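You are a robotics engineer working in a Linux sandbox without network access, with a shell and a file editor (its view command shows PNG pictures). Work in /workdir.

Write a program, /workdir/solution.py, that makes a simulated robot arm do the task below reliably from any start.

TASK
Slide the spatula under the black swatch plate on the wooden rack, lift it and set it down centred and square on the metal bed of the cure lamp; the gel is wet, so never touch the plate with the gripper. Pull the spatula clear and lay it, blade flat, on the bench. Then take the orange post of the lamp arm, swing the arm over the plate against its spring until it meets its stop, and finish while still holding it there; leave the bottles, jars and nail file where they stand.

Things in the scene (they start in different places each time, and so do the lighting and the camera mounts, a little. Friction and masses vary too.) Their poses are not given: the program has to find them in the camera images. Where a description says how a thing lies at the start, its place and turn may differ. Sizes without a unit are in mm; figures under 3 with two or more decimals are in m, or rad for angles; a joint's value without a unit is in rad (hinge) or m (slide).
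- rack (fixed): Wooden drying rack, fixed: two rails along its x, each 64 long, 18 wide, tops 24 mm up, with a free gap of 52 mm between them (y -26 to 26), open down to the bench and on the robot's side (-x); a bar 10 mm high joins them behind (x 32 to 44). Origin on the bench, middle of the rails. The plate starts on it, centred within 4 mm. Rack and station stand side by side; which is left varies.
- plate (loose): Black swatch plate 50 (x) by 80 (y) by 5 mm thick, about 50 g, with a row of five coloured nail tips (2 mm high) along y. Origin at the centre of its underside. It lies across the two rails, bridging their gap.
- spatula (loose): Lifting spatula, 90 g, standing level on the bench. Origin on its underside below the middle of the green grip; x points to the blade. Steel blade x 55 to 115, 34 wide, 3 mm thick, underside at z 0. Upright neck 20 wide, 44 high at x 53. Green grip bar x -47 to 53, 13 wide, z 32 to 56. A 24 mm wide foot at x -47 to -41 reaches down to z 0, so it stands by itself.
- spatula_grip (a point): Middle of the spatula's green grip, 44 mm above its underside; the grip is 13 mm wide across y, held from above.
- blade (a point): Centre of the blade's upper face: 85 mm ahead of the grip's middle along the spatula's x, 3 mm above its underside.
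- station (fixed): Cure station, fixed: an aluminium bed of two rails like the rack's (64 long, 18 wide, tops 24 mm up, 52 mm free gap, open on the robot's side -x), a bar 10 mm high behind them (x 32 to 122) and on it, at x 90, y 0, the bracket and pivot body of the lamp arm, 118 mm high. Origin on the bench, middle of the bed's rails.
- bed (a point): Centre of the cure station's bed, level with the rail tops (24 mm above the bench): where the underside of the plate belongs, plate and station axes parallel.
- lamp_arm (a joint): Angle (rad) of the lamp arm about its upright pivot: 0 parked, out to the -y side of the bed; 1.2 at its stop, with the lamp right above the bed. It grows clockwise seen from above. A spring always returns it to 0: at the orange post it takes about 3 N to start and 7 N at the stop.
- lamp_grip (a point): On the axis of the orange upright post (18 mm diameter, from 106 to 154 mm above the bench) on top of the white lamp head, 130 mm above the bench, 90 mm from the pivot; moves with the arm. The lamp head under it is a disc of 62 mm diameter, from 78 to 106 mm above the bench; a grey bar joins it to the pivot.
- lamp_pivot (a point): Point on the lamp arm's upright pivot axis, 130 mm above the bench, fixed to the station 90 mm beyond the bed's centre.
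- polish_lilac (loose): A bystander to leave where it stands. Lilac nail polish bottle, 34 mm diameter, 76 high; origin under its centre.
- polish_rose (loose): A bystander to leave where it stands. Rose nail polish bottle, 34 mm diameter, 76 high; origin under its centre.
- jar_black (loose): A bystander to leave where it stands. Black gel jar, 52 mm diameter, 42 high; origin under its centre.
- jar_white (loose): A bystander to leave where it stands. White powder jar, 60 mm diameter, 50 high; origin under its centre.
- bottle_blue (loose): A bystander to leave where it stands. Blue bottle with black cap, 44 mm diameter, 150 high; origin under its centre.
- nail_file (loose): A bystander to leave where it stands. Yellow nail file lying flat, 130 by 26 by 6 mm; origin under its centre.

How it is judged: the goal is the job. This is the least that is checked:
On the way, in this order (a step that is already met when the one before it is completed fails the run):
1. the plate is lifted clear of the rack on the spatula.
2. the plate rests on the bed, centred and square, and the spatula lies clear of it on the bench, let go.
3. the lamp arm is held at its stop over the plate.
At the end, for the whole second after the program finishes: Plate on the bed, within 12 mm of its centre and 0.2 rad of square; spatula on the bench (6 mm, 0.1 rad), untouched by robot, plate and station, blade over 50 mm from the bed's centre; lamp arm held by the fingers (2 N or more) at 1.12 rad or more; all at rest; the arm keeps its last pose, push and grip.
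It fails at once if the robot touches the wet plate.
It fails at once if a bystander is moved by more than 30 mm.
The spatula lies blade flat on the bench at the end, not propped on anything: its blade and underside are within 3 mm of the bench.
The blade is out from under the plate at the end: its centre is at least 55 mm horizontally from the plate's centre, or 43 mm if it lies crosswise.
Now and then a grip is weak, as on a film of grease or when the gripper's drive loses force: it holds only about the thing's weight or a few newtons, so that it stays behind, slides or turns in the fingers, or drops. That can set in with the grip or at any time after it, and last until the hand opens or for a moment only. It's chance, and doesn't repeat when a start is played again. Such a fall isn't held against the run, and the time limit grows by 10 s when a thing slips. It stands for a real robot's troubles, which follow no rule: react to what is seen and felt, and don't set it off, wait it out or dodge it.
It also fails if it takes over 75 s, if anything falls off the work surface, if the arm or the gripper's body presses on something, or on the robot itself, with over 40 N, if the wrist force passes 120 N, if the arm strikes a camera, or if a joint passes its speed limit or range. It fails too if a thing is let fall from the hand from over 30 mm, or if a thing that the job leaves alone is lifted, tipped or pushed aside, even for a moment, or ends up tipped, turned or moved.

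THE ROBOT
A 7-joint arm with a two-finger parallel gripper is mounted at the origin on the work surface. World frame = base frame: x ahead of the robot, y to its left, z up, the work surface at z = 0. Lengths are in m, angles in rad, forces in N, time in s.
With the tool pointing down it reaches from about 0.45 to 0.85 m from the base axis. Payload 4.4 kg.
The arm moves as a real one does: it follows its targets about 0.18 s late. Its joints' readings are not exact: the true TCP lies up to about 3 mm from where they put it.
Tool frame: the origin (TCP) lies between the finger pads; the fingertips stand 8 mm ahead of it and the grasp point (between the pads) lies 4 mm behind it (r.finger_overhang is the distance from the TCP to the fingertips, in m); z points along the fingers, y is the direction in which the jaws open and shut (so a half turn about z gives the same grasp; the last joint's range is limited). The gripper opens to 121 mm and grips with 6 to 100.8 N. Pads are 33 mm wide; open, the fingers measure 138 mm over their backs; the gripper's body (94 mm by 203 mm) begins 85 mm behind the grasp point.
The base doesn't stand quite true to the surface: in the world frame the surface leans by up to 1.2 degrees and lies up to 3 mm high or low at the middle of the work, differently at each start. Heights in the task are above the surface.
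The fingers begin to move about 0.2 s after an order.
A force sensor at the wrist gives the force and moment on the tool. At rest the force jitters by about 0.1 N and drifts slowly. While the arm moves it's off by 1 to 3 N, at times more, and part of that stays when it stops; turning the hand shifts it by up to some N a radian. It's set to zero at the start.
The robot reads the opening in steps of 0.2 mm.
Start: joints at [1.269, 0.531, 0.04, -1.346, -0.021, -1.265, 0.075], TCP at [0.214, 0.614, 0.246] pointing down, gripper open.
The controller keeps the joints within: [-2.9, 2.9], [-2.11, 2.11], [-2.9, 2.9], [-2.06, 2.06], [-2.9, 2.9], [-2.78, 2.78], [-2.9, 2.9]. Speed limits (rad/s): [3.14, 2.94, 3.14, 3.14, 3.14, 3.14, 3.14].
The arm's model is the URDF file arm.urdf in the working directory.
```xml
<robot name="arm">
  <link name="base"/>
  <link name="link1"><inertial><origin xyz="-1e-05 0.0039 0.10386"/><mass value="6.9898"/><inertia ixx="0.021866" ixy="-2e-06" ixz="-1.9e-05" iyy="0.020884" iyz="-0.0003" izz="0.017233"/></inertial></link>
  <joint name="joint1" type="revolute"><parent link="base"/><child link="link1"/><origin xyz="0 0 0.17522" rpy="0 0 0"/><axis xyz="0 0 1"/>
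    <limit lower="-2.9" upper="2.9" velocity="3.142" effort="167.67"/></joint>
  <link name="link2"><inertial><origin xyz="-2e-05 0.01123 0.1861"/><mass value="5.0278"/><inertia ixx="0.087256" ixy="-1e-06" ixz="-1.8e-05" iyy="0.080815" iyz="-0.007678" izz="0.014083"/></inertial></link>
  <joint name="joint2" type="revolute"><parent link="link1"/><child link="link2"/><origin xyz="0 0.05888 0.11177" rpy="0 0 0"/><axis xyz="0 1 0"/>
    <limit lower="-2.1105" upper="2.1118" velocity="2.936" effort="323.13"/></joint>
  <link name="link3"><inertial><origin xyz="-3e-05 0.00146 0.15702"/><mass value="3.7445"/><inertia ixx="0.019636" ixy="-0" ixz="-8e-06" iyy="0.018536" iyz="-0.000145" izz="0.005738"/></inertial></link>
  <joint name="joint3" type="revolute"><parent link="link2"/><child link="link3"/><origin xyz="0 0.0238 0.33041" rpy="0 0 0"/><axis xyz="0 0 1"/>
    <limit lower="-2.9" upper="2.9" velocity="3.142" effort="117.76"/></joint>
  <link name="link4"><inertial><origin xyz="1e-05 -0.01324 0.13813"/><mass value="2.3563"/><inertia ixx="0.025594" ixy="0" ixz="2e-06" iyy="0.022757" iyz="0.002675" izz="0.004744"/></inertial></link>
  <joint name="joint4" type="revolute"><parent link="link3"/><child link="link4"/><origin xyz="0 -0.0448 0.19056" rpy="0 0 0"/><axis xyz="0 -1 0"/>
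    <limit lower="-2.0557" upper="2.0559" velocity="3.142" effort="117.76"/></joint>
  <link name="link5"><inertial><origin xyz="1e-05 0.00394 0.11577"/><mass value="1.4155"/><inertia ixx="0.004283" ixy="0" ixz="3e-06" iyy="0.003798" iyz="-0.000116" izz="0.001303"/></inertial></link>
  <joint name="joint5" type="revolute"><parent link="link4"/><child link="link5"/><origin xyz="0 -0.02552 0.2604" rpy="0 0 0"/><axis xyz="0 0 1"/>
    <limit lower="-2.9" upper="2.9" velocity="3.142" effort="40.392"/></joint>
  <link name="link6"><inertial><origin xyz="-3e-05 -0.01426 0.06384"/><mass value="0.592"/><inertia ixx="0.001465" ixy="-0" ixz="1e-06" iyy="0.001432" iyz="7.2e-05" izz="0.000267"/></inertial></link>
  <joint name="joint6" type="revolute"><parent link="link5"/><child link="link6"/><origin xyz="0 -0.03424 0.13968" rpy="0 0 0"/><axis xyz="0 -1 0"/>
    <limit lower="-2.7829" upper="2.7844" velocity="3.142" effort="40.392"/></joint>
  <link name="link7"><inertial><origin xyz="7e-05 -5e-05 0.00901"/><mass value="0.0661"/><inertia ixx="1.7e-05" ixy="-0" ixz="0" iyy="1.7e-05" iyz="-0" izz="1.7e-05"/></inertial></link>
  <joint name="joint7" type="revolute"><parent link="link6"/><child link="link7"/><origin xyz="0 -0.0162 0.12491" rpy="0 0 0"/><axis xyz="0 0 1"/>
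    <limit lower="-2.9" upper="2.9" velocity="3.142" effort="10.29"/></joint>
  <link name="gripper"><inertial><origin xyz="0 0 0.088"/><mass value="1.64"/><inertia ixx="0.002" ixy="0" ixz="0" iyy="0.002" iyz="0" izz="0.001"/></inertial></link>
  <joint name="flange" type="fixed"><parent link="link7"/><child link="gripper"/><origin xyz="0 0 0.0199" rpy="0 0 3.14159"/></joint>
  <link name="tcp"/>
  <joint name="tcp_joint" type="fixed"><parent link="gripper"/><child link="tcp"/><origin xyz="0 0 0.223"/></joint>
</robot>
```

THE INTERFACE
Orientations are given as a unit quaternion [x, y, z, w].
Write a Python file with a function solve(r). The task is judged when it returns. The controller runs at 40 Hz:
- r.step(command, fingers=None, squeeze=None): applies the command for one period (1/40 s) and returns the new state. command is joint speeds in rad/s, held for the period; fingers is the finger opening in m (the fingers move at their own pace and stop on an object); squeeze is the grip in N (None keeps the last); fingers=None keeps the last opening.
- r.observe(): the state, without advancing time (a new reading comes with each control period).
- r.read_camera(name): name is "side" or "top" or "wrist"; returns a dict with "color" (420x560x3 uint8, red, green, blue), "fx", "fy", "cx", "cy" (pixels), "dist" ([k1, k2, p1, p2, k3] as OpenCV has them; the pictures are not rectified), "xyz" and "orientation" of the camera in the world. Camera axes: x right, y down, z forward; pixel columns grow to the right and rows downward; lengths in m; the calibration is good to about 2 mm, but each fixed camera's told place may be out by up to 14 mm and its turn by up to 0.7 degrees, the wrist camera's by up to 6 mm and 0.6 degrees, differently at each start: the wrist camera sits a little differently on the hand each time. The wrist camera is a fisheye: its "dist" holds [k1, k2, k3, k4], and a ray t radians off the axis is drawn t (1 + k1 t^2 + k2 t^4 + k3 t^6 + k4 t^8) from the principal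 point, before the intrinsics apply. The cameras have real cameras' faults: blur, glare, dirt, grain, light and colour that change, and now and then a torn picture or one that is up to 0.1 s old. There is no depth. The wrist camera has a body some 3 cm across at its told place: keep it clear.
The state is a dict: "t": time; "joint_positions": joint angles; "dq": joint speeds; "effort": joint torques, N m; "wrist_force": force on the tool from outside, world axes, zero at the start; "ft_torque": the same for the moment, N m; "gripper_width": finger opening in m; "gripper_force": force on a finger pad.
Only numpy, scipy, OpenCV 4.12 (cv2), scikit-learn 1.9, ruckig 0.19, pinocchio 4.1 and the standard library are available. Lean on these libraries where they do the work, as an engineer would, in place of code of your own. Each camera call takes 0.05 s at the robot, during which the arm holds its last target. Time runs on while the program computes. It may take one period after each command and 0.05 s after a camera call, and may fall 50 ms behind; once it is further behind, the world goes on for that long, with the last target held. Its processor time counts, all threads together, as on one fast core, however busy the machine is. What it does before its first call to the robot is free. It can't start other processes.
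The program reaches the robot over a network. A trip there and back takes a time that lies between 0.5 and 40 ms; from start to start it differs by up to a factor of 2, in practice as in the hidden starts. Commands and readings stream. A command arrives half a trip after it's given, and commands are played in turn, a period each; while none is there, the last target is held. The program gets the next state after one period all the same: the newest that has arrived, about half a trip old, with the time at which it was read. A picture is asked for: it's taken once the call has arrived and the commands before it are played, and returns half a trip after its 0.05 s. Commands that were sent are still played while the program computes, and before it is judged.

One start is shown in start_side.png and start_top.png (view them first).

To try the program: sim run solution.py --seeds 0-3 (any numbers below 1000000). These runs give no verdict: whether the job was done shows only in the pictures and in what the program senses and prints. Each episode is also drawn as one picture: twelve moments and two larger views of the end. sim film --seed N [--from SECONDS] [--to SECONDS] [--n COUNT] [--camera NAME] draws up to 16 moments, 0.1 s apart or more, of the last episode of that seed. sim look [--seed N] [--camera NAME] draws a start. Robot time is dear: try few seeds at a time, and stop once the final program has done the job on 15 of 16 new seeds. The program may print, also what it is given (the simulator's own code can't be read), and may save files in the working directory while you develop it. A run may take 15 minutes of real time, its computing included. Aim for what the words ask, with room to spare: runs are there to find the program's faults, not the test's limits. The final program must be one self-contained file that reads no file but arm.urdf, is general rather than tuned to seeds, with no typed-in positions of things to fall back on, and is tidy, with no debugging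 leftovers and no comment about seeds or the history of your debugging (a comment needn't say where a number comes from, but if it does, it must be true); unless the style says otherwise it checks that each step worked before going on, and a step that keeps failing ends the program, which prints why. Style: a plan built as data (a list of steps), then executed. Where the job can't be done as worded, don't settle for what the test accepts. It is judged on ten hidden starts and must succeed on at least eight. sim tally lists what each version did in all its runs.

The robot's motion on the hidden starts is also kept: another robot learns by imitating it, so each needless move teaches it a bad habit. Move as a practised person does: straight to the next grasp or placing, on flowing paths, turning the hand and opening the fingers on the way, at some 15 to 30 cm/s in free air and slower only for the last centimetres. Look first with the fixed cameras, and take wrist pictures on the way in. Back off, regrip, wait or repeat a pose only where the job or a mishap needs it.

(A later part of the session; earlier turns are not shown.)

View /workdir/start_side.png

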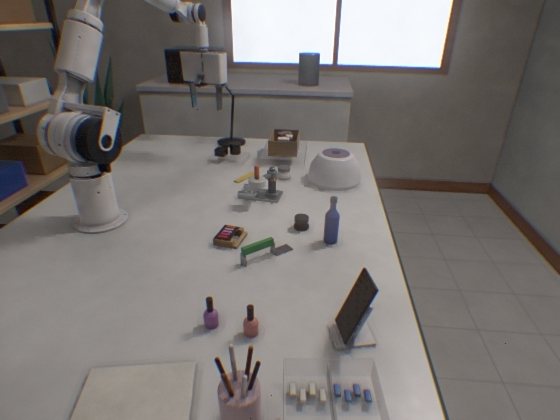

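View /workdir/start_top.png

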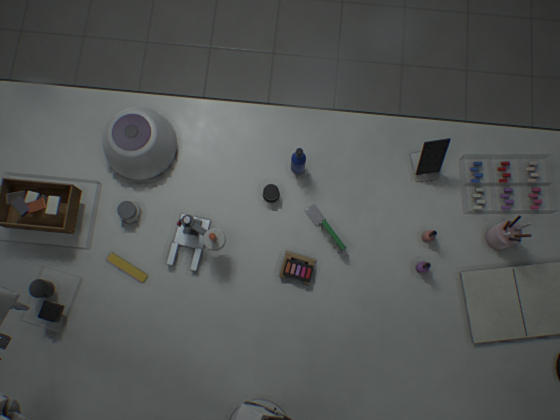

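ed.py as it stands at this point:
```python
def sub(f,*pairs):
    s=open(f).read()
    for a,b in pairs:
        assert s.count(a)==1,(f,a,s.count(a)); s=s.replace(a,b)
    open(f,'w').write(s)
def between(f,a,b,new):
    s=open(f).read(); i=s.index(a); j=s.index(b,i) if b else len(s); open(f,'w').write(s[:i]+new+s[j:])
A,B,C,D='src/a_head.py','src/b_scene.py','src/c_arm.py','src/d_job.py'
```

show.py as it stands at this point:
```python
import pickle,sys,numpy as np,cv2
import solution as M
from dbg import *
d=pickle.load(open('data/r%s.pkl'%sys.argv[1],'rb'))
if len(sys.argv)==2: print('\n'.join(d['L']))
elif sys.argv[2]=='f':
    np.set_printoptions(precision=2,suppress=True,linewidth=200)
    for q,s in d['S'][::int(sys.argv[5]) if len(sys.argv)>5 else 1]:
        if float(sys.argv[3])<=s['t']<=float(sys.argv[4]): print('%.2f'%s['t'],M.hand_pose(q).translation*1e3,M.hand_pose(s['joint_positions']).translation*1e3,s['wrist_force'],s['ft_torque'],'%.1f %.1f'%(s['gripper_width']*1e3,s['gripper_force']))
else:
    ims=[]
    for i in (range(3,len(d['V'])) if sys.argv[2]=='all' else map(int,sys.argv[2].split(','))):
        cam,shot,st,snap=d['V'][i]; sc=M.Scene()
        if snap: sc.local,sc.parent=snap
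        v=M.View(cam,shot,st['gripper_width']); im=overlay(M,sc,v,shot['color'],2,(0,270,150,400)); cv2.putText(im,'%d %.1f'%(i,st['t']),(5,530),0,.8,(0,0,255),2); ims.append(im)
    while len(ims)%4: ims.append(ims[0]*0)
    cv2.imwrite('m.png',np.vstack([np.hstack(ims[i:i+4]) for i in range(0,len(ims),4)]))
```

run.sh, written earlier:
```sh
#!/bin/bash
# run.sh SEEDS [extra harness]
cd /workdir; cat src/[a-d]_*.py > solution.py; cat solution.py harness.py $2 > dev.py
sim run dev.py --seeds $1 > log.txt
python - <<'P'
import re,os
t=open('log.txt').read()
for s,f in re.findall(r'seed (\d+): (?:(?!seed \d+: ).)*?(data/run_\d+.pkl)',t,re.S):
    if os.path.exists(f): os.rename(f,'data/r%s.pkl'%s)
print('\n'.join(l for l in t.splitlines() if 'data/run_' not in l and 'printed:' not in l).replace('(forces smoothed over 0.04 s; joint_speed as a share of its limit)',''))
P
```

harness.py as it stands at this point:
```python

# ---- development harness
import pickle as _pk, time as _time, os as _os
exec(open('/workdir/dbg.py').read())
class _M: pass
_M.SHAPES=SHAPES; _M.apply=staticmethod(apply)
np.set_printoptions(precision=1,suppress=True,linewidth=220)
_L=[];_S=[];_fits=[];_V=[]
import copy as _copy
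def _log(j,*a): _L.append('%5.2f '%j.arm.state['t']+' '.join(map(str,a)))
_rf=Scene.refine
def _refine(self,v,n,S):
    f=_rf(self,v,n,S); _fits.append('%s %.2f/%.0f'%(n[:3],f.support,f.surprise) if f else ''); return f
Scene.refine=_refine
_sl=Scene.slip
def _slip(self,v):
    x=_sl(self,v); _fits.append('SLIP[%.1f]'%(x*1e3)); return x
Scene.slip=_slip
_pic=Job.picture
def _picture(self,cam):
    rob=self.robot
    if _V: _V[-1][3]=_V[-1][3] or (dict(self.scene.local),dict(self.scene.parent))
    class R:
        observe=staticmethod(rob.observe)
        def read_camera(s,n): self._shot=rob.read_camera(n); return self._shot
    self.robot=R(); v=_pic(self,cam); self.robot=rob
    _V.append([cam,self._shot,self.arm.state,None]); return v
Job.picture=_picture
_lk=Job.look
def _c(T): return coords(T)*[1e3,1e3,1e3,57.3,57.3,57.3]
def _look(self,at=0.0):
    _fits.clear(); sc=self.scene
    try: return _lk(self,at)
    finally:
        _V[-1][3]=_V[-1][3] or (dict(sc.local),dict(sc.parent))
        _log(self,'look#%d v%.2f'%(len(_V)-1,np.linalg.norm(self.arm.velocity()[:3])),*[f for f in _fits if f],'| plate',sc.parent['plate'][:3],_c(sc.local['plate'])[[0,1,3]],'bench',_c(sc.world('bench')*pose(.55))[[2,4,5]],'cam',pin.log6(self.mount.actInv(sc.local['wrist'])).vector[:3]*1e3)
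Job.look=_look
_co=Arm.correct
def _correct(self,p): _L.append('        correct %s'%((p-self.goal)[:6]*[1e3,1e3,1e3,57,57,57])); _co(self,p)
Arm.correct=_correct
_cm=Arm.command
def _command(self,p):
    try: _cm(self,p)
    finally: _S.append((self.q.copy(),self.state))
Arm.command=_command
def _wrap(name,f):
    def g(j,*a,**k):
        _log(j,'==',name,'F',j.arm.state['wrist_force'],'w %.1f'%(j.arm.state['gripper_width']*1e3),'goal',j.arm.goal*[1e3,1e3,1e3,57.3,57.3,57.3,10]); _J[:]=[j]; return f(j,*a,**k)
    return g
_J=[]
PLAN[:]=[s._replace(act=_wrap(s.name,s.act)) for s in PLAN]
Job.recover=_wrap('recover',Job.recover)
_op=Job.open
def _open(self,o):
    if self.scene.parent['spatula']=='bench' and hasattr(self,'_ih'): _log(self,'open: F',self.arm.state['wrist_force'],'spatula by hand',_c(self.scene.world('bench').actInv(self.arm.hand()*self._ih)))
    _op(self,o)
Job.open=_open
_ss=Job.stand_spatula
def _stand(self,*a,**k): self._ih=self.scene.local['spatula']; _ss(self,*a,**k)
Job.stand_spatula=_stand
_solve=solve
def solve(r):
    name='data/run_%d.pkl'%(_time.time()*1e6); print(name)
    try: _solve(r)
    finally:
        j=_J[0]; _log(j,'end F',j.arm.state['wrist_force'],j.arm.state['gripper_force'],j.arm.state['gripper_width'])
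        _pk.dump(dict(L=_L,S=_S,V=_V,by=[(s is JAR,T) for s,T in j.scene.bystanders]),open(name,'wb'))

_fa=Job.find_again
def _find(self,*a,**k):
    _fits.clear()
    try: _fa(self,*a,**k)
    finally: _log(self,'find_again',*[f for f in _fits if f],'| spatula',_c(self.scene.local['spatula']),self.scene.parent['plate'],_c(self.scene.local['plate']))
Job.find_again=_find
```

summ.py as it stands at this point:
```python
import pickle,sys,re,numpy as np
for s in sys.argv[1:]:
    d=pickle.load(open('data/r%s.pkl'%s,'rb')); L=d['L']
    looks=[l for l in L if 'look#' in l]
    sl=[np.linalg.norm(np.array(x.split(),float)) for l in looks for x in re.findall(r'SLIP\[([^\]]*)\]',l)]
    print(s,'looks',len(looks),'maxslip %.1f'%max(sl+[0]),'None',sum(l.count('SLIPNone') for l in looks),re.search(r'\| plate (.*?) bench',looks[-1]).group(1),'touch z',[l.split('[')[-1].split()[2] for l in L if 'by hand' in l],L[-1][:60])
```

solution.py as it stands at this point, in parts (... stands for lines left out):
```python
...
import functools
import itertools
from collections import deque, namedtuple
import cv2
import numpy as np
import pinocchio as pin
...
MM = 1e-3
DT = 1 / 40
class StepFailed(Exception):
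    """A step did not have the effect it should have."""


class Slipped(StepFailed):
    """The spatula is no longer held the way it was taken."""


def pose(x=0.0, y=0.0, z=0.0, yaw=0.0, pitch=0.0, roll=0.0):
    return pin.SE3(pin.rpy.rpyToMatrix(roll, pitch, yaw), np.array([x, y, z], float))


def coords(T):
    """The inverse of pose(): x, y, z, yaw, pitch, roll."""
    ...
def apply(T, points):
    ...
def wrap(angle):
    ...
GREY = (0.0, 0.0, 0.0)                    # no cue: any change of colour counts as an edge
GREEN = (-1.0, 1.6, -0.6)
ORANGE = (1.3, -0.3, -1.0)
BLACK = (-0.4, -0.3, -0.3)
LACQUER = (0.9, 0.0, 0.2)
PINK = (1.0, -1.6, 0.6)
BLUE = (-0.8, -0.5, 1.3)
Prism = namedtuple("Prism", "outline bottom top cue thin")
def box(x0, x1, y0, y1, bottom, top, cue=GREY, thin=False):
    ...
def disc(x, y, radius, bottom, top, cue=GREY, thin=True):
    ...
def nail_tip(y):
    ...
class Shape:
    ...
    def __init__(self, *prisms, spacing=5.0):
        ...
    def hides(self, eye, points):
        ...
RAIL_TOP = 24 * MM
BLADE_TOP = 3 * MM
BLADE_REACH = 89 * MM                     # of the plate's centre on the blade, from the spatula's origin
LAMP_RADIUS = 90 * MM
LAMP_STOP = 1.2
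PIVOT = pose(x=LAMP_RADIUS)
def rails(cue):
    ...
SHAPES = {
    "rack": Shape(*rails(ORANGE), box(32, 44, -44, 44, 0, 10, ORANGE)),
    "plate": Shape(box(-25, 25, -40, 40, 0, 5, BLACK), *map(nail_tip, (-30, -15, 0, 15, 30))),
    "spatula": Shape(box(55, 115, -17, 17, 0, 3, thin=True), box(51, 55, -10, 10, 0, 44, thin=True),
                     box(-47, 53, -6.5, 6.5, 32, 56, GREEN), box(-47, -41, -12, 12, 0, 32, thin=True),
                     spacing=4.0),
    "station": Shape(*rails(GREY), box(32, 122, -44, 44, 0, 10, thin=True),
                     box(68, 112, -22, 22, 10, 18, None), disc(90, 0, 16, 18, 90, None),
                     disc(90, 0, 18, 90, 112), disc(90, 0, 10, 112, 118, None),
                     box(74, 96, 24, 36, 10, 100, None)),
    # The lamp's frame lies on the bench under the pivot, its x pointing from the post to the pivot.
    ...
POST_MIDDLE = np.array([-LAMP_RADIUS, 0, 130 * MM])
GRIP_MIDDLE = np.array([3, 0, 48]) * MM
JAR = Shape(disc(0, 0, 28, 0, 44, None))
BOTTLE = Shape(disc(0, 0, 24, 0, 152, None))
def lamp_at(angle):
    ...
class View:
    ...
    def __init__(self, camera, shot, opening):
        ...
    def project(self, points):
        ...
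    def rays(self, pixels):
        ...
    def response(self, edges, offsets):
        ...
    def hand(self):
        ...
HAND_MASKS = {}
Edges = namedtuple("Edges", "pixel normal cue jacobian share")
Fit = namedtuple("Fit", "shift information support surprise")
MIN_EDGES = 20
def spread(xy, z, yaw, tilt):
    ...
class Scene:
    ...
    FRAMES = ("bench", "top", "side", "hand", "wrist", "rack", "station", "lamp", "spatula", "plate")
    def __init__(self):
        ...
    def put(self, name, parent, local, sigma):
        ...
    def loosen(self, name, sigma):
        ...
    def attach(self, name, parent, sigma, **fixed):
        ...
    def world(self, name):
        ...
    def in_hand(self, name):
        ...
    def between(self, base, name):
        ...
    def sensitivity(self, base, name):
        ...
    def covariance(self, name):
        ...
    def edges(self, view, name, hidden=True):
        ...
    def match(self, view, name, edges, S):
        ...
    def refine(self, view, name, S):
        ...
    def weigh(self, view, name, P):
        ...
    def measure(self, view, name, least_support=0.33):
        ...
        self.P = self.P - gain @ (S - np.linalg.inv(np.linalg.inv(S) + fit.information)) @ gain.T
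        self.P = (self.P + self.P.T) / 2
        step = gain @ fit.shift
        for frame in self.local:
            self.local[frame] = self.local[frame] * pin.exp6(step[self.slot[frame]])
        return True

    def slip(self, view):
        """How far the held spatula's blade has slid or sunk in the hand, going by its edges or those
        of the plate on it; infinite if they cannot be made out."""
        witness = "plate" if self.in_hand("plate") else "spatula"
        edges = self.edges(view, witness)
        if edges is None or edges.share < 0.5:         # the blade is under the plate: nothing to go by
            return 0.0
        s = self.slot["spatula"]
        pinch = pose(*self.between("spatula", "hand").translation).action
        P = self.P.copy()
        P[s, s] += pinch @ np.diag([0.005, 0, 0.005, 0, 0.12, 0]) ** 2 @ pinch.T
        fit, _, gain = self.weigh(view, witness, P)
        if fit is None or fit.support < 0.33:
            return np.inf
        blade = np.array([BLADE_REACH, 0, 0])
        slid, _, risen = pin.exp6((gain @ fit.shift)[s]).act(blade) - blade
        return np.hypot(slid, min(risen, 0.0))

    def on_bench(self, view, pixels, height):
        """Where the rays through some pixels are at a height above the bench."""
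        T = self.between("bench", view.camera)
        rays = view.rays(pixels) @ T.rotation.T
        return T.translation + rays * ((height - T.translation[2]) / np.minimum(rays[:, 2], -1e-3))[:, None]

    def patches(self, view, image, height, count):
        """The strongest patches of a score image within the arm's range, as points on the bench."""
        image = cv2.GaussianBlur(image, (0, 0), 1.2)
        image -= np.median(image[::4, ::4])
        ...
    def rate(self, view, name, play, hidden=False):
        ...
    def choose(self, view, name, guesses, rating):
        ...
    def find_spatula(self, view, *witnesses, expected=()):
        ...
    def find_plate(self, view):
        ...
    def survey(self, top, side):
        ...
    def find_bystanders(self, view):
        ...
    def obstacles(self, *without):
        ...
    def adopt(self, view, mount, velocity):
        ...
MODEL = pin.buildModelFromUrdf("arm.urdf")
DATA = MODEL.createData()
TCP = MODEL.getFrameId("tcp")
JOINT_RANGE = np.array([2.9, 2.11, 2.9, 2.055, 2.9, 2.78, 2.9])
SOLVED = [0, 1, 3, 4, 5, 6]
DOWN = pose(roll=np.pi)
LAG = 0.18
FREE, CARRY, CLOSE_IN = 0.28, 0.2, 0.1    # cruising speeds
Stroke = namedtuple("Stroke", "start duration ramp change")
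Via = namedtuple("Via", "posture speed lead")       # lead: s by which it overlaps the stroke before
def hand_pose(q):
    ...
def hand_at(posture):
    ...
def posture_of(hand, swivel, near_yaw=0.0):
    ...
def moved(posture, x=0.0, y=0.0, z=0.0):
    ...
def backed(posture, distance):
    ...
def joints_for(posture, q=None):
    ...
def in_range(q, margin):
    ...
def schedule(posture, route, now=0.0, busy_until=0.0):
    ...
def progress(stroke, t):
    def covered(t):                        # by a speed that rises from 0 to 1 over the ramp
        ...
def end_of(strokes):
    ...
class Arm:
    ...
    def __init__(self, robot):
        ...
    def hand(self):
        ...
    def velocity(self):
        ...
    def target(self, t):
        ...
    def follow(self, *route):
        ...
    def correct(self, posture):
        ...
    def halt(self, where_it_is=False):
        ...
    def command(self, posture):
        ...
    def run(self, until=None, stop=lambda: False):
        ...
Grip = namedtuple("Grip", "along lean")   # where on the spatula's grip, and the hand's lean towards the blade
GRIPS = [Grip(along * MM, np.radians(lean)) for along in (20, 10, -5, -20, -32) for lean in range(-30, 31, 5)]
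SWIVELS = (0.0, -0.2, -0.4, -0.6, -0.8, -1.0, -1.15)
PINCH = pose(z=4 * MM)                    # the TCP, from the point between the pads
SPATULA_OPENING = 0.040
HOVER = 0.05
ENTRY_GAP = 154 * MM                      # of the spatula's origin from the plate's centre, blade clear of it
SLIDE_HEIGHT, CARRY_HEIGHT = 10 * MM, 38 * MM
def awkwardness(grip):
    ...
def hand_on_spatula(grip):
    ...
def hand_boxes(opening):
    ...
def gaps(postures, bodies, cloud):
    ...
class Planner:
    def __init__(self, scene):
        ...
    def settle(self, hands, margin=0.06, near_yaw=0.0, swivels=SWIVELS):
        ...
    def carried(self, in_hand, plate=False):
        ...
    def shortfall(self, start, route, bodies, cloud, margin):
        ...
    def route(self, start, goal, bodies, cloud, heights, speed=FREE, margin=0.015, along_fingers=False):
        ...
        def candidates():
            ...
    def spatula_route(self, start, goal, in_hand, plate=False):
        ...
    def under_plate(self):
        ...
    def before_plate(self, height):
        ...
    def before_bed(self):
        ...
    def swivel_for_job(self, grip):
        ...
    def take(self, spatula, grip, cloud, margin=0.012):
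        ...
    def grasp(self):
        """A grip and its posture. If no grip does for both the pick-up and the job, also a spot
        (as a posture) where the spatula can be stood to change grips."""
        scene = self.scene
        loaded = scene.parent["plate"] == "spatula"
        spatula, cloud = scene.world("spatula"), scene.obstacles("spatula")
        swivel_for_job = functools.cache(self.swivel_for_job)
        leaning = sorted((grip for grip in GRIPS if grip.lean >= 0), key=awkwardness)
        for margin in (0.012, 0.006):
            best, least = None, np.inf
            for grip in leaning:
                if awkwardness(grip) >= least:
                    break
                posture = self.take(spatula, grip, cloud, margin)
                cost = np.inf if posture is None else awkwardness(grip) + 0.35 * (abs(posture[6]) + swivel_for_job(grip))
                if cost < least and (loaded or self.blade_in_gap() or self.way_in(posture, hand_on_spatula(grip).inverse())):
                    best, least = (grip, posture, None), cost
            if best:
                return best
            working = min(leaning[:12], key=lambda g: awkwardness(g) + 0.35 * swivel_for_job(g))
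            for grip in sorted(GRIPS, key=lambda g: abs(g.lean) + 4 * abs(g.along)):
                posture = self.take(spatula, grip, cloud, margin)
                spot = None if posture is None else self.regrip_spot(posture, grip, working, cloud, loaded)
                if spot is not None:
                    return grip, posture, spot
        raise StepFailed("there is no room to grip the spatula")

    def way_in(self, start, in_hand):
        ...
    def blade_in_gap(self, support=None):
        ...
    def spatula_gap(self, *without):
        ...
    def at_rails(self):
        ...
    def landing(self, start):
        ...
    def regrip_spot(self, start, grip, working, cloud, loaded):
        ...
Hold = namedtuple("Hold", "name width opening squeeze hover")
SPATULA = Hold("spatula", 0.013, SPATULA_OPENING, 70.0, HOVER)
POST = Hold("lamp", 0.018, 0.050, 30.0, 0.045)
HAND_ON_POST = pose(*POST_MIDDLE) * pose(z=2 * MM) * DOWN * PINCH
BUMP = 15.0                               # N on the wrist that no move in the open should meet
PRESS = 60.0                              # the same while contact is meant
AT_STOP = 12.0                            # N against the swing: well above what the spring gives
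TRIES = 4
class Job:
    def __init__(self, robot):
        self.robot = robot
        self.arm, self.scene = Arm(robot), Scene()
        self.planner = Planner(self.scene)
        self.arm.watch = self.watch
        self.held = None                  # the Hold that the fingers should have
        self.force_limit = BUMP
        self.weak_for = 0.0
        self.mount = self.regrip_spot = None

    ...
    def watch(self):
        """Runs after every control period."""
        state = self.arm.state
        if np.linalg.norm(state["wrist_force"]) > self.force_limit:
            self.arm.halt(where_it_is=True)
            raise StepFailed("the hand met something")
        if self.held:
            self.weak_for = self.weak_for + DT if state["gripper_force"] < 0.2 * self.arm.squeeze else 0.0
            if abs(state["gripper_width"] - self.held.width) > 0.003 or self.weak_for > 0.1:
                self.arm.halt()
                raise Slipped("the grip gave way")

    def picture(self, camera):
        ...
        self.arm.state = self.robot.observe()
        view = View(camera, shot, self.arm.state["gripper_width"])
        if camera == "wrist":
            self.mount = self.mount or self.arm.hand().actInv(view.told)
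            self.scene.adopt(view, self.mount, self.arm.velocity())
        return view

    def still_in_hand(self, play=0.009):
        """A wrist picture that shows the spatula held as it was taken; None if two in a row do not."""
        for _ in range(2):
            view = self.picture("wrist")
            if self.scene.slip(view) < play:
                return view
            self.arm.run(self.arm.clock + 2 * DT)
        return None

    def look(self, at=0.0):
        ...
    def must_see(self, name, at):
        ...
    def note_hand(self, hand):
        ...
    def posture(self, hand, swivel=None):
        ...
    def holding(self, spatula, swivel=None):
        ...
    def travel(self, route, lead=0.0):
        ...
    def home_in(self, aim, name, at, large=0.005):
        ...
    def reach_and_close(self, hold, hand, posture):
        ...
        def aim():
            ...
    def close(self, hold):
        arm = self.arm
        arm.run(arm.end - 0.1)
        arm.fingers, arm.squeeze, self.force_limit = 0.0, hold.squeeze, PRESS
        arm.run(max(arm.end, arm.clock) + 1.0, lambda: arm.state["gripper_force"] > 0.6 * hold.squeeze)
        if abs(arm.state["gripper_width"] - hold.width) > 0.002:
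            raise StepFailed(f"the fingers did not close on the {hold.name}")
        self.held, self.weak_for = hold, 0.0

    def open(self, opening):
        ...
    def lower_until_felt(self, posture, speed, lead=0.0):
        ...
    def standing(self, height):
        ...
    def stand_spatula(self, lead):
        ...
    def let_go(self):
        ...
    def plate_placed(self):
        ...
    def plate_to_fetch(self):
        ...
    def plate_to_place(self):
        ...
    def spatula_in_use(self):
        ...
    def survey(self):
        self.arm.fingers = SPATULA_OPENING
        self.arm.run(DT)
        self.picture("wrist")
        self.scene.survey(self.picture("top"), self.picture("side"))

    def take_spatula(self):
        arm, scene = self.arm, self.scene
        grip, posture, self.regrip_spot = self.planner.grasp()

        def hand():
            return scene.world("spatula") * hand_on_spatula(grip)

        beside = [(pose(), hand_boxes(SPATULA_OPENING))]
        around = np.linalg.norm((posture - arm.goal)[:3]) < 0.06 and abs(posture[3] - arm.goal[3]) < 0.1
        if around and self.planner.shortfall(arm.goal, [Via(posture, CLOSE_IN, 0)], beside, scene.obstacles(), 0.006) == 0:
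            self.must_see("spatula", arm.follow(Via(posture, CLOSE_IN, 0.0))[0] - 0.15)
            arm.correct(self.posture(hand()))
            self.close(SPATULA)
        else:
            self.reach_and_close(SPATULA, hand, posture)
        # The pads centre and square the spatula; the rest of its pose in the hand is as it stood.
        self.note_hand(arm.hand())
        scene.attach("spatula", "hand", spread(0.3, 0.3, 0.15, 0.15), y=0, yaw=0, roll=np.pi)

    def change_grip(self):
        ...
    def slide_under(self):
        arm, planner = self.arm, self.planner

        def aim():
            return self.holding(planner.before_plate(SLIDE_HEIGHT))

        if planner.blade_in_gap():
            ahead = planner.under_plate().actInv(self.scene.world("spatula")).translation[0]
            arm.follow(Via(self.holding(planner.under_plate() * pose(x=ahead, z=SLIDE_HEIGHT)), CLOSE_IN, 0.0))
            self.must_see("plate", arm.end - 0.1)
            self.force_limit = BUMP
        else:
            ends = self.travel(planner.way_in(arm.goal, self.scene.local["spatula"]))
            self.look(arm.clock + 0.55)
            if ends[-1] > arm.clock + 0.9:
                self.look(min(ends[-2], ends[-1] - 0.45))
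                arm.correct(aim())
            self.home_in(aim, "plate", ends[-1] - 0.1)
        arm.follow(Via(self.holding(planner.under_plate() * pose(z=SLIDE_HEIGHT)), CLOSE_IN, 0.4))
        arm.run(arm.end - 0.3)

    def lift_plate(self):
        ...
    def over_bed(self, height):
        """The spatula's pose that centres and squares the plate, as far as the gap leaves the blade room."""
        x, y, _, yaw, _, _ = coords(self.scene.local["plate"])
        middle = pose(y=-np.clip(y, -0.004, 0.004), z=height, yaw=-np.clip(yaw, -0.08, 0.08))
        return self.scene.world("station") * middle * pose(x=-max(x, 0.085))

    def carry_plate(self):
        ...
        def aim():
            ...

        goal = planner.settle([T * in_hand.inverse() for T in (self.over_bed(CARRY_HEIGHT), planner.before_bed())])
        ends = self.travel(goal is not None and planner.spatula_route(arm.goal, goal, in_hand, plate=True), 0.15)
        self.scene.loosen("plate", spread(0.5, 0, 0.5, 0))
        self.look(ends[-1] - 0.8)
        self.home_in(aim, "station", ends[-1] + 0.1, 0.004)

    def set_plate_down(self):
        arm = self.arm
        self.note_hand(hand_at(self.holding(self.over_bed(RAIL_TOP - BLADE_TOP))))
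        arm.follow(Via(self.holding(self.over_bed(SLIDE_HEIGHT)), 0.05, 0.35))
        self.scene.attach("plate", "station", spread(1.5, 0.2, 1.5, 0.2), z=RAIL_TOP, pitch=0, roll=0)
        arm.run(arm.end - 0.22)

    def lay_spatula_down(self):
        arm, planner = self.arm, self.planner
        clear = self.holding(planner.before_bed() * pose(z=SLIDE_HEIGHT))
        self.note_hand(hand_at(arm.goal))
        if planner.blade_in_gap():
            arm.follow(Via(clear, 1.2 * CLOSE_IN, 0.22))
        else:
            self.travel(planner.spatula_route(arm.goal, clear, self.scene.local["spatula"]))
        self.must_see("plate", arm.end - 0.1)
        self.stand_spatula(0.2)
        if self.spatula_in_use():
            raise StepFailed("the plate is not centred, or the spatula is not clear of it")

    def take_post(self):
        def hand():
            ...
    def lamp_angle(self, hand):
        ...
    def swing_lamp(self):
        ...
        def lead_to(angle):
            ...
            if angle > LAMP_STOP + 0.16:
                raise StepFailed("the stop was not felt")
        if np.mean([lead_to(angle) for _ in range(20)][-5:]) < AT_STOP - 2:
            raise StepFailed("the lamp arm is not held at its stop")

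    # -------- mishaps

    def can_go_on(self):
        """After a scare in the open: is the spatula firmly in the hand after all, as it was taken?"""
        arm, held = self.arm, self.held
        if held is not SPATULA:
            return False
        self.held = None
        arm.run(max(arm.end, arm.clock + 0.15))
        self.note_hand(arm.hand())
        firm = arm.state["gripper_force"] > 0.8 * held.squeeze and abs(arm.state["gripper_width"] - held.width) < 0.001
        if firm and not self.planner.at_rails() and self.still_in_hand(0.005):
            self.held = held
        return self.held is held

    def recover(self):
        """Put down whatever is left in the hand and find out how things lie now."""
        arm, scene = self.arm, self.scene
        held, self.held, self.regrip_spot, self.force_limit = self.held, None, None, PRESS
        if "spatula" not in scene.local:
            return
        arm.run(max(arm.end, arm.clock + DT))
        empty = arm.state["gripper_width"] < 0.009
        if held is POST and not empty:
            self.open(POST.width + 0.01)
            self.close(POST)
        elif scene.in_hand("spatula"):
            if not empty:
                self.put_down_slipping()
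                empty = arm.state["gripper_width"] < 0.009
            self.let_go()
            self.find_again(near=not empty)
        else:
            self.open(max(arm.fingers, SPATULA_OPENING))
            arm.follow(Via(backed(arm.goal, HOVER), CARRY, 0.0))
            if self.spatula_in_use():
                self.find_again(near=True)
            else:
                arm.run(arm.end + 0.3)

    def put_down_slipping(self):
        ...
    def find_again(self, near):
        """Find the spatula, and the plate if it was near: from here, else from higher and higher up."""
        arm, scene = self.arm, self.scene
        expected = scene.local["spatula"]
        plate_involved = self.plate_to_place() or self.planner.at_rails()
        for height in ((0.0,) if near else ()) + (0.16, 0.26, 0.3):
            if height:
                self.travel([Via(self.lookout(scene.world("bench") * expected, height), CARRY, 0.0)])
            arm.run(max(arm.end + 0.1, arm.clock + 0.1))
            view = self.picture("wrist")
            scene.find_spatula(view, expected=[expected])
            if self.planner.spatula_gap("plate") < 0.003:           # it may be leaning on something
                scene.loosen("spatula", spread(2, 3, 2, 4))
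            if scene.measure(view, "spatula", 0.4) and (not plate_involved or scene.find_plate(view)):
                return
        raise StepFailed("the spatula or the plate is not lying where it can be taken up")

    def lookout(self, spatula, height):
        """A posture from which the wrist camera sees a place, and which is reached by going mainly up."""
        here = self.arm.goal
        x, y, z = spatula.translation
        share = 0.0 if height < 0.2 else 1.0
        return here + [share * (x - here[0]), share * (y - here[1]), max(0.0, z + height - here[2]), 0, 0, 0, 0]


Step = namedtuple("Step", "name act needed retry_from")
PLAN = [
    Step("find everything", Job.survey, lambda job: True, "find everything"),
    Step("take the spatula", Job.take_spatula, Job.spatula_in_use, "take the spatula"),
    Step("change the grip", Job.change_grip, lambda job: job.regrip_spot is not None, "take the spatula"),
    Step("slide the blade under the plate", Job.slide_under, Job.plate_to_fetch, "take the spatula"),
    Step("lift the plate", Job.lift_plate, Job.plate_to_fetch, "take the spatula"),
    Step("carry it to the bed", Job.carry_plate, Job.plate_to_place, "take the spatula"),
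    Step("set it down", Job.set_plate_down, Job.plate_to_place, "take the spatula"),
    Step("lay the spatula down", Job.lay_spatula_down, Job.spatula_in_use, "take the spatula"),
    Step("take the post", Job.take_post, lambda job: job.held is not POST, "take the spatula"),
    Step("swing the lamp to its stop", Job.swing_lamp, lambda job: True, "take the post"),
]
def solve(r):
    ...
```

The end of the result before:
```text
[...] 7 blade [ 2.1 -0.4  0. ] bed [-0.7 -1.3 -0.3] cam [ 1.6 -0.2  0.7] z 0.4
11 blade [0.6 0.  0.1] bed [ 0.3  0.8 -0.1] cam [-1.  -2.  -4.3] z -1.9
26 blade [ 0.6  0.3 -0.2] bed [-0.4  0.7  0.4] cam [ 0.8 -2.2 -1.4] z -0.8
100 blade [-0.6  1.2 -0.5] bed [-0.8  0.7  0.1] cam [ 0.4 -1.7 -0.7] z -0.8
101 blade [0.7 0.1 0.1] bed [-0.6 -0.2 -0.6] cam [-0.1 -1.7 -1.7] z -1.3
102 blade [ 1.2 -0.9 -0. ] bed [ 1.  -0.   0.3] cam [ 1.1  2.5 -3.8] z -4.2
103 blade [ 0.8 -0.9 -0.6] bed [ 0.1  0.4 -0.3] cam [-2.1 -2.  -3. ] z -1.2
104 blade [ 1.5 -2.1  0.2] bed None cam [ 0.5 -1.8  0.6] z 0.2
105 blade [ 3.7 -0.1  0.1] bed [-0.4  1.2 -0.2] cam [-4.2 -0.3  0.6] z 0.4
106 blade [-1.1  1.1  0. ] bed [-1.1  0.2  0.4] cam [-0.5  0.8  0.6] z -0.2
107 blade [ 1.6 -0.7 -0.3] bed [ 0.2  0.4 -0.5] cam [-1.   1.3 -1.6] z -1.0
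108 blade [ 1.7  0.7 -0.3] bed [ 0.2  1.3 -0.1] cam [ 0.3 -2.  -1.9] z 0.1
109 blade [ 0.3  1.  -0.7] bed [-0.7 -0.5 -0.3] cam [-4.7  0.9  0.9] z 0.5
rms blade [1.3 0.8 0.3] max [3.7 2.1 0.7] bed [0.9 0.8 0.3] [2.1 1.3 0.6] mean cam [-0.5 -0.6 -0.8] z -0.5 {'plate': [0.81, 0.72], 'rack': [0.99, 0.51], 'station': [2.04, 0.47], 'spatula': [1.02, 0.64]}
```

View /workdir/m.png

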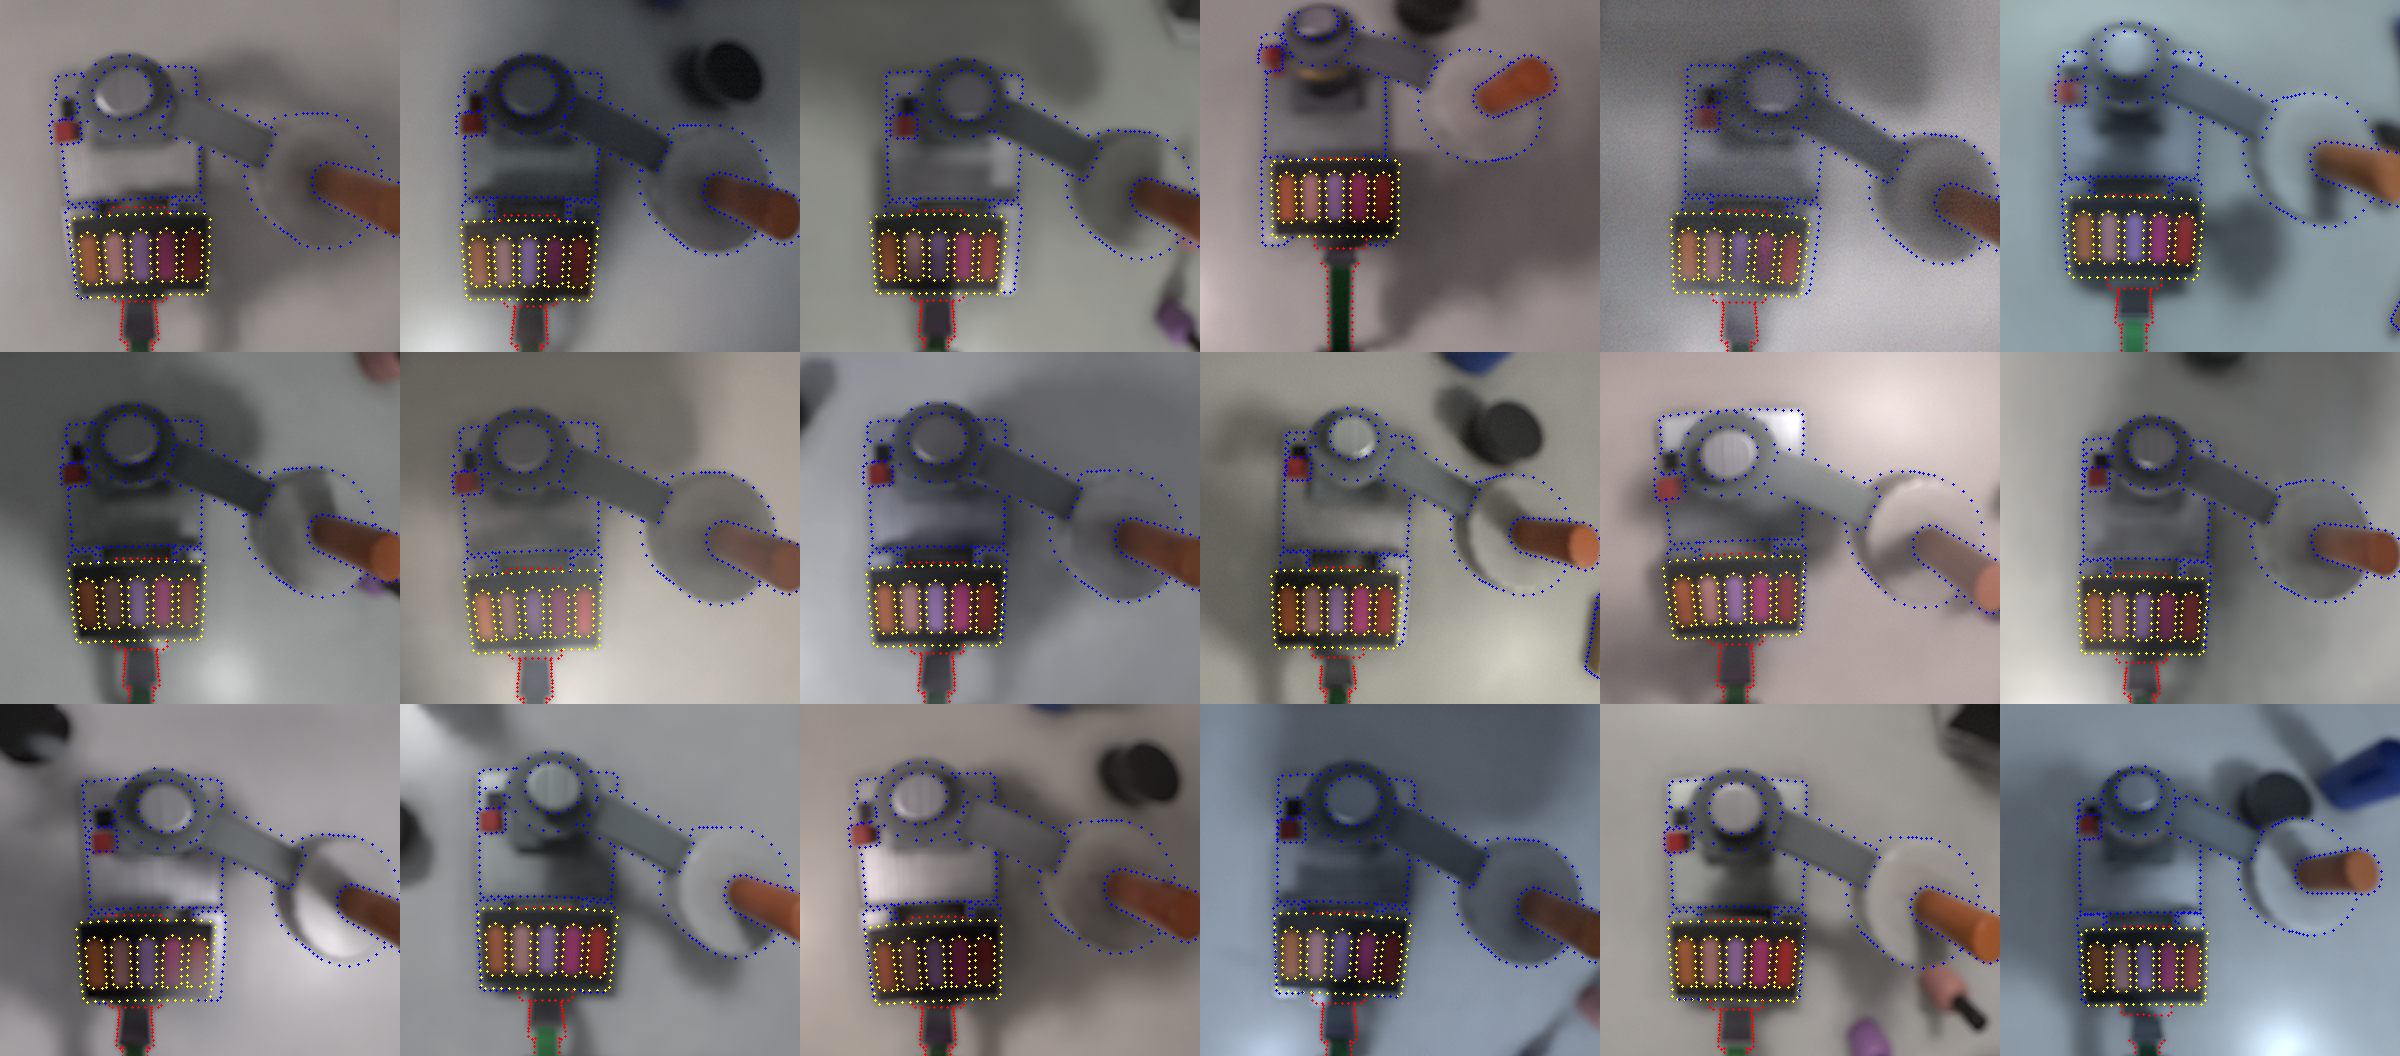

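```bash
cd /workdir; python - <<'E'
from ed import *
sub(A,('''def pose(x''','''class Bumped(StepFailed):
    """The hand, or what it holds, met something."""


def pose(x'''))
between(B,'    def slip(','    def on_bench','''    def slip(self, view):
        """How far the held spatula has moved in the hand, as a multiple of what the pictures resolve.
        It goes by the plate, if that is on the blade; infinite if the edges cannot be made out."""
        witness = "plate" if self.in_hand("plate") else "spatula"
        edges = self.edges(view, witness)
        if edges is None or edges.share < 0.5:         # the blade is under the plate: nothing to go by
            return 0.0
        s = self.slot["spatula"]
        pinch = pose(*self.between("spatula", "hand").translation).action
        P = self.P.copy()
        P[s, s] += pinch @ np.diag([0.005, 0, 0.005, 0, 0.12, 0]) ** 2 @ pinch.T
        fit, _, gain = self.weigh(view, witness, P)
        if fit is None or fit.support < 0.33:
            return np.inf
        blade = np.array([BLADE_REACH, 0, 0])
        shift = pin.exp6((gain @ fit.shift)[s]).act(blade) - blade
        sight = blade - self.between("spatula", "wrist").translation
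        sight /= np.linalg.norm(sight)
        across, depth = np.linalg.norm(np.cross(sight, shift)), sight @ shift
        self.last_slip = across * 1e3, depth * 1e3
        return np.hypot(across / 0.006, depth / 0.009) if witness == "plate" else np.hypot(across / 0.0022, depth / 0.016)

''')
sub(C,('''            for grip in sorted(GRIPS, key=lambda g: abs(g.lean) + 4 * abs(g.along)):
                posture = self.take(spatula, grip, cloud, margin)
                spot = None if posture is None else self.regrip_spot(posture, grip, working, cloud, loaded)
''','''            upright = sorted(GRIPS, key=lambda g: abs(g.lean) + 4 * abs(g.along))
            options = ((grip, self.take(spatula, grip, cloud, margin)) for grip in upright)
            for grip, posture in itertools.islice((o for o in options if o[1] is not None), 4):
                spot = self.regrip_spot(posture, grip, working, cloud, loaded)
'''))
sub(D,('''        self.weak_for = 0.0
        self.mount = self.regrip_spot = None
''','''        self.mount = None                 # the wrist camera's told pose on the hand
        self.regrip_spot = None
        self.way_back = None              # a posture to return to if the present move bumps
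        self.plate_in_doubt = False
'''),
('raise StepFailed("the hand met something")','raise Bumped("the hand met something")'),
('''        if self.held:
            self.weak_for = self.weak_for + DT if state["gripper_force"] < 0.2 * self.arm.squeeze else 0.0
            if abs(state["gripper_width"] - self.held.width) > 0.003 or self.weak_for > 0.1:
                self.arm.halt()
                raise Slipped("the grip gave way")
''','''        if self.held and not self.firm(self.held):
            self.arm.halt()
            raise Slipped("the grip gave way")

    def firm(self, hold):
        state = self.arm.state
        return state["gripper_force"] > 0.6 * hold.squeeze and abs(state["gripper_width"] - hold.width) < 0.002
'''),
('play=0.009','play=1.0'),
('''lambda: arm.state["gripper_force"] > 0.6 * hold.squeeze)
        if abs(arm.state["gripper_width"] - hold.width) > 0.002:
            raise StepFailed(f"the fingers did not close on it")
        self.held, self.weak_for = hold, 0.0
''','''lambda: self.firm(hold))
        if not self.firm(hold):
            raise StepFailed("the fingers did not close firmly on it")
        self.held = hold
'''),
('''y=0, yaw=0, roll=np.pi)
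''','''y=0, yaw=0, roll=np.pi)
        scene.measure(self.picture("wrist"), "spatula")         # what later pictures of it are held against
'''),
('''        arm.follow(Via(self.holding(planner.under_plate() * pose(z=SLIDE_HEIGHT)), CLOSE_IN, 0.4))
        arm.run(arm.end - 0.3)
''','''        self.way_back = aim()
        arm.follow(Via(self.holding(planner.under_plate() * pose(z=SLIDE_HEIGHT)), CLOSE_IN, 0.4))
        arm.run(arm.end - 0.3)
        self.way_back = None
'''),
('pose(y=-np.clip(y, -0.004, 0.004), z=height, yaw=-np.clip(yaw, -0.08, 0.08))','pose(y=-np.clip(y, -0.0035, 0.0035), z=height, yaw=-np.clip(yaw, -0.07, 0.07))'),
('Via(clear, 1.2 * CLOSE_IN, 0.22)','Via(clear, 1.2 * CLOSE_IN, 0.15)'),
('''        plate_involved = self.plate_to_place() or self.planner.at_rails()
''','''        self.plate_in_doubt |= self.plate_to_place() or self.planner.at_rails()
'''),
('''(not plate_involved or scene.find_plate(view)):
''','''(not self.plate_in_doubt or scene.find_plate(view)):
                self.plate_in_doubt = False
'''),
('''            if self.spatula_in_use():
                self.find_again''','''            if self.plate_in_doubt or self.spatula_in_use():
                self.find_again'''))
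between(D,'    def set_plate_down','    def lay_spatula','''    def set_plate_down(self):
        arm = self.arm
        self.way_back, parting = arm.goal, self.holding(self.over_bed(RAIL_TOP - BLADE_TOP))
        arm.follow(Via(self.holding(self.over_bed(SLIDE_HEIGHT)), 0.05, 0.35))
        try:
            arm.run(arm.end - 0.15)
        except Slipped:
            self.plate_in_doubt = True
            raise
        self.way_back = None
        self.note_hand(hand_at(parting))
        self.scene.attach("plate", "station", spread(1.5, 0.2, 1.5, 0.2), z=RAIL_TOP, pitch=0, roll=0)

''')
sub(D,('''        try:
            arm.run(arm.end - 0.15)
        except Slipped:
            self.plate_in_doubt = True
            raise
''','''        arm.run(arm.end - 0.15)
'''))
between(D,'    def can_go_on','    def recover','''    def can_go_on(self, mishap):
        """Stop, or back off from a bump. Is the spatula firmly in the hand after all, as it was taken?"""
        arm, way_back, self.way_back = self.arm, self.way_back, None
        retreat = isinstance(mishap, Bumped) and way_back is not None
        if self.held is not SPATULA or not (retreat or isinstance(mishap, Slipped)):
            return False
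        self.held, self.force_limit = None, PRESS
        if retreat:
            arm.follow(Via(way_back, CLOSE_IN, 0.0))
            for name in ("rack", "station", "plate"):
                self.scene.loosen(name, spread(4, 0, 2, 0))
        arm.run(max(arm.end, arm.clock + 0.15))
        self.note_hand(arm.hand())
        if self.firm(SPATULA) and (retreat or not self.planner.at_rails()) and self.still_in_hand(0.7):
            self.held = SPATULA
        return self.held is SPATULA

''')
between(D,'Step = namedtuple',None,'''def always(job):
    return True


# Each step is done if its condition holds. After a mishap the list is taken up again from the
# spatula's pick-up, and the conditions skip whatever is done already.
Step = namedtuple("Step", "name act needed")
PLAN = [
    Step("find everything", Job.survey, lambda job: not job.surveyed),
    Step("take the spatula", Job.take_spatula, lambda job: not job.held and job.spatula_in_use()),
    Step("change the grip", Job.change_grip, lambda job: job.regrip_spot is not None),
    Step("slide the blade under the plate", Job.slide_under, Job.plate_to_fetch),
    Step("lift the plate", Job.lift_plate, Job.plate_to_fetch),
    Step("carry it to the bed", Job.carry_plate, Job.plate_to_place),
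    Step("set it down", Job.set_plate_down, Job.plate_to_place),
    Step("lay the spatula down", Job.lay_spatula_down, Job.spatula_in_use),
    Step("take the post", Job.take_post, lambda job: job.held is not POST),
    Step("swing the lamp to its stop", Job.swing_lamp, lambda job: job.held is POST),
]


def solve(r):
    job, failures, mishap = Job(r), [], None
    while True:
        try:
            if mishap and not job.can_go_on(mishap):
                job.recover()
            for step in PLAN:
                if step.needed(job):
                    step.act(job)
            print(f"{job.arm.state['t']:.1f} s: done")
            return
        except StepFailed as why:
            print(f"{job.arm.state['t']:.1f} s: could not {step.name}: {why}")
            failures.append(step.name)
            mishap = why
            if failures.count(step.name) == TRIES:
                print(f"giving up: failed {TRIES} times to {step.name}")
                return
''')
sub(D,('''def always(job):
    return True


# Each step is done if its condition holds. After a mishap the list is taken up again from the
# spatula's pick-up, and the conditions skip whatever is done already.
''','''# Each step is done if its condition holds, and raises StepFailed unless it has worked. After a
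# mishap the list is gone through again: the conditions skip whatever is done already.
'''),
('self.plate_in_doubt = False\n\n    # -------- senses','self.surveyed = self.plate_in_doubt = False\n\n    # -------- senses'),
('''self.picture("top"), self.picture("side"))
''','''self.picture("top"), self.picture("side"))
        self.surveyed = True
'''),
('if "spatula" not in scene.local:','if not self.surveyed:'),
('''        self.arm.fingers = SPATULA_OPENING
        self.arm.run(DT)
''','''        self.scene = self.planner.scene = Scene()
        self.arm.fingers = SPATULA_OPENING
        self.arm.run(self.arm.clock + DT)
'''))
s=open('harness.py').read()
s=s.replace("'SLIP[%.1f]'%(x*1e3)","'SLIP[%.2f](%.1f,%.1f)'%(x,*getattr(self,'last_slip',(0,0)))")
open('harness.py','w').write(s)
s=open('summ.py').read().replace("'maxslip %.1f'","'maxslip %.2f'"); open('summ.py','w').write(s)
E
./run.sh 104,105,2,3,110,111 | grep -v drawn; python summ.py 104 105 2 3 110 111; for s in 104 105 2 3 110 111; do python show.py $s | grep -o "SLIP[^ ]*" | tr '\n' ' '; echo; done
```

```text
seed 104: ran (24.61 s, 0.3 s of it while the program computed)
  peaks : {'wrist_N': 17.19, 'joint_speed': 0.5}
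    23.3 s: done
seed 105: ran (27.92 s, 0.4 s of it while the program computed)
  peaks : {'wrist_N': 14.65, 'joint_speed': 0.49}
    7.5 s: could not slide the blade under the plate: the spatula moved in the hand
    17.8 s: could not lay the spatula down: the spatula moved in the hand
    26.6 s: done
seed 2: ran (23.67 s, 0.27 s of it while the program computed)
  peaks : {'wrist_N': 10.56, 'joint_speed': 0.5}
    22.4 s: done
seed 3: ran (23.18 s, 0.67 s of it while the program computed)
  peaks : {'wrist_N': 11.2, 'joint_speed': 0.49}
    21.9 s: done
seed 110: ran (27.17 s, 0.3 s of it while the program computed)
  peaks : {'wrist_N': 13.04, 'joint_speed': 0.49}
    25.9 s: done
seed 111: ran (21.43 s, 0.25 s of it while the program computed)
  peaks : {'wrist_N': 12.29, 'joint_speed': 0.5}
    20.1 s: done
6 run
104 looks 10 maxslip 0.50 None 0 sta [ 0.3  1.  -0.2] touch z ['-0.3'] 23.30 end F [  1.6 -11.3   0.8] 30.023107398301363 0.0174789
105 looks 12 maxslip 2.06 None 0 sta [ 1.3 -0.1  0.1] touch z [] 26.62 end F [  4.1 -10.1   1.4] 29.97653156518936 0.01747899
2 looks 10 maxslip 0.55 None 0 sta [ 0.3  0.5 -0.2] touch z ['-0.3'] 22.36 end F [-4.2 -9.8  0.1] 30.001357197761536 0.0174789999
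3 looks 10 maxslip 1.55 None 0 sta [-1.2  0.5  0.1] touch z ['1.4'] 21.88 end F [ -2.7 -10.7   2.9] 30.186468847095966 0.0174789
110 looks 11 maxslip 0.95 None 0 sta [-0.5  0.5 -0.2] touch z ['1.4', '-0.2'] 25.86 end F [  0.5 -10.3  -1.3] 30.061714947223663 0.0174789
111 looks 11 maxslip 0.52 None 0 sta [-0.6 -0.1 -0.2] touch z ['2.3'] 20.12 end F [  4.2 -11.8  -2.7] 30.067455768585205 0.0174789
SLIP[0.14](0.3,-0.7) SLIP[0.14](0.3,-1.0) SLIP[0.14](0.3,-0.5) SLIP[0.19](1.0,-0.9) SLIP[0.03](0.2,-0.0) SLIP[0.05](0.3,0.3) SLIP[0.50](1.1,-2.1) 
SLIP[0.47](1.0,-1.5) SLIP[0.14](0.2,-2.0) SLIP[1.31](1.4,-18.4) SLIP[1.14](1.0,-16.8) SLIP[0.75](0.5,-11.4) SLIP[0.10](0.2,-0.8) SLIP[0.09](0.2,-0.8) SLIP[0.12](0.1,-1.1) SLIP[2.06](3.2,-23.6) SLIP[1.23](1.3,-17.2) 
SLIP[0.01](0.0,0.1) SLIP[0.31](0.7,-0.7) SLIP[0.30](0.6,-1.7) SLIP[0.15](0.5,-1.1) SLIP[0.10](0.3,-0.8) SLIP[0.20](0.5,-1.7) SLIP[0.55](1.1,-3.9) 
SLIP[1.55](3.4,-1.9) SLIP[0.92](2.0,-2.4) SLIP[0.19](0.4,1.3) SLIP[0.35](0.6,-3.5) SLIP[0.34](2.0,0.6) SLIP[0.21](0.3,1.9) SLIP[0.22](0.3,-1.9) SLIP[1.00](1.7,-10.3) 
SLIP[0.95](2.1,0.1) SLIP[0.24](0.5,-1.3) SLIP[0.68](1.4,-4.1) SLIP[0.27](0.8,-2.1) SLIP[0.20](0.5,-1.6) SLIP[0.25](0.2,-2.2) SLIP[0.48](0.9,-3.5) 
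SLIP[0.52](1.1,-1.1) SLIP[0.52](1.1,-0.8) SLIP[0.11](0.2,-1.0) SLIP[0.34](0.1,-3.0) SLIP[0.20](0.2,-1.8) SLIP[0.16](0.1,-1.5) SLIP[0.09](0.0,-0.8) SLIP[0.00](0.0,-0.8)
```

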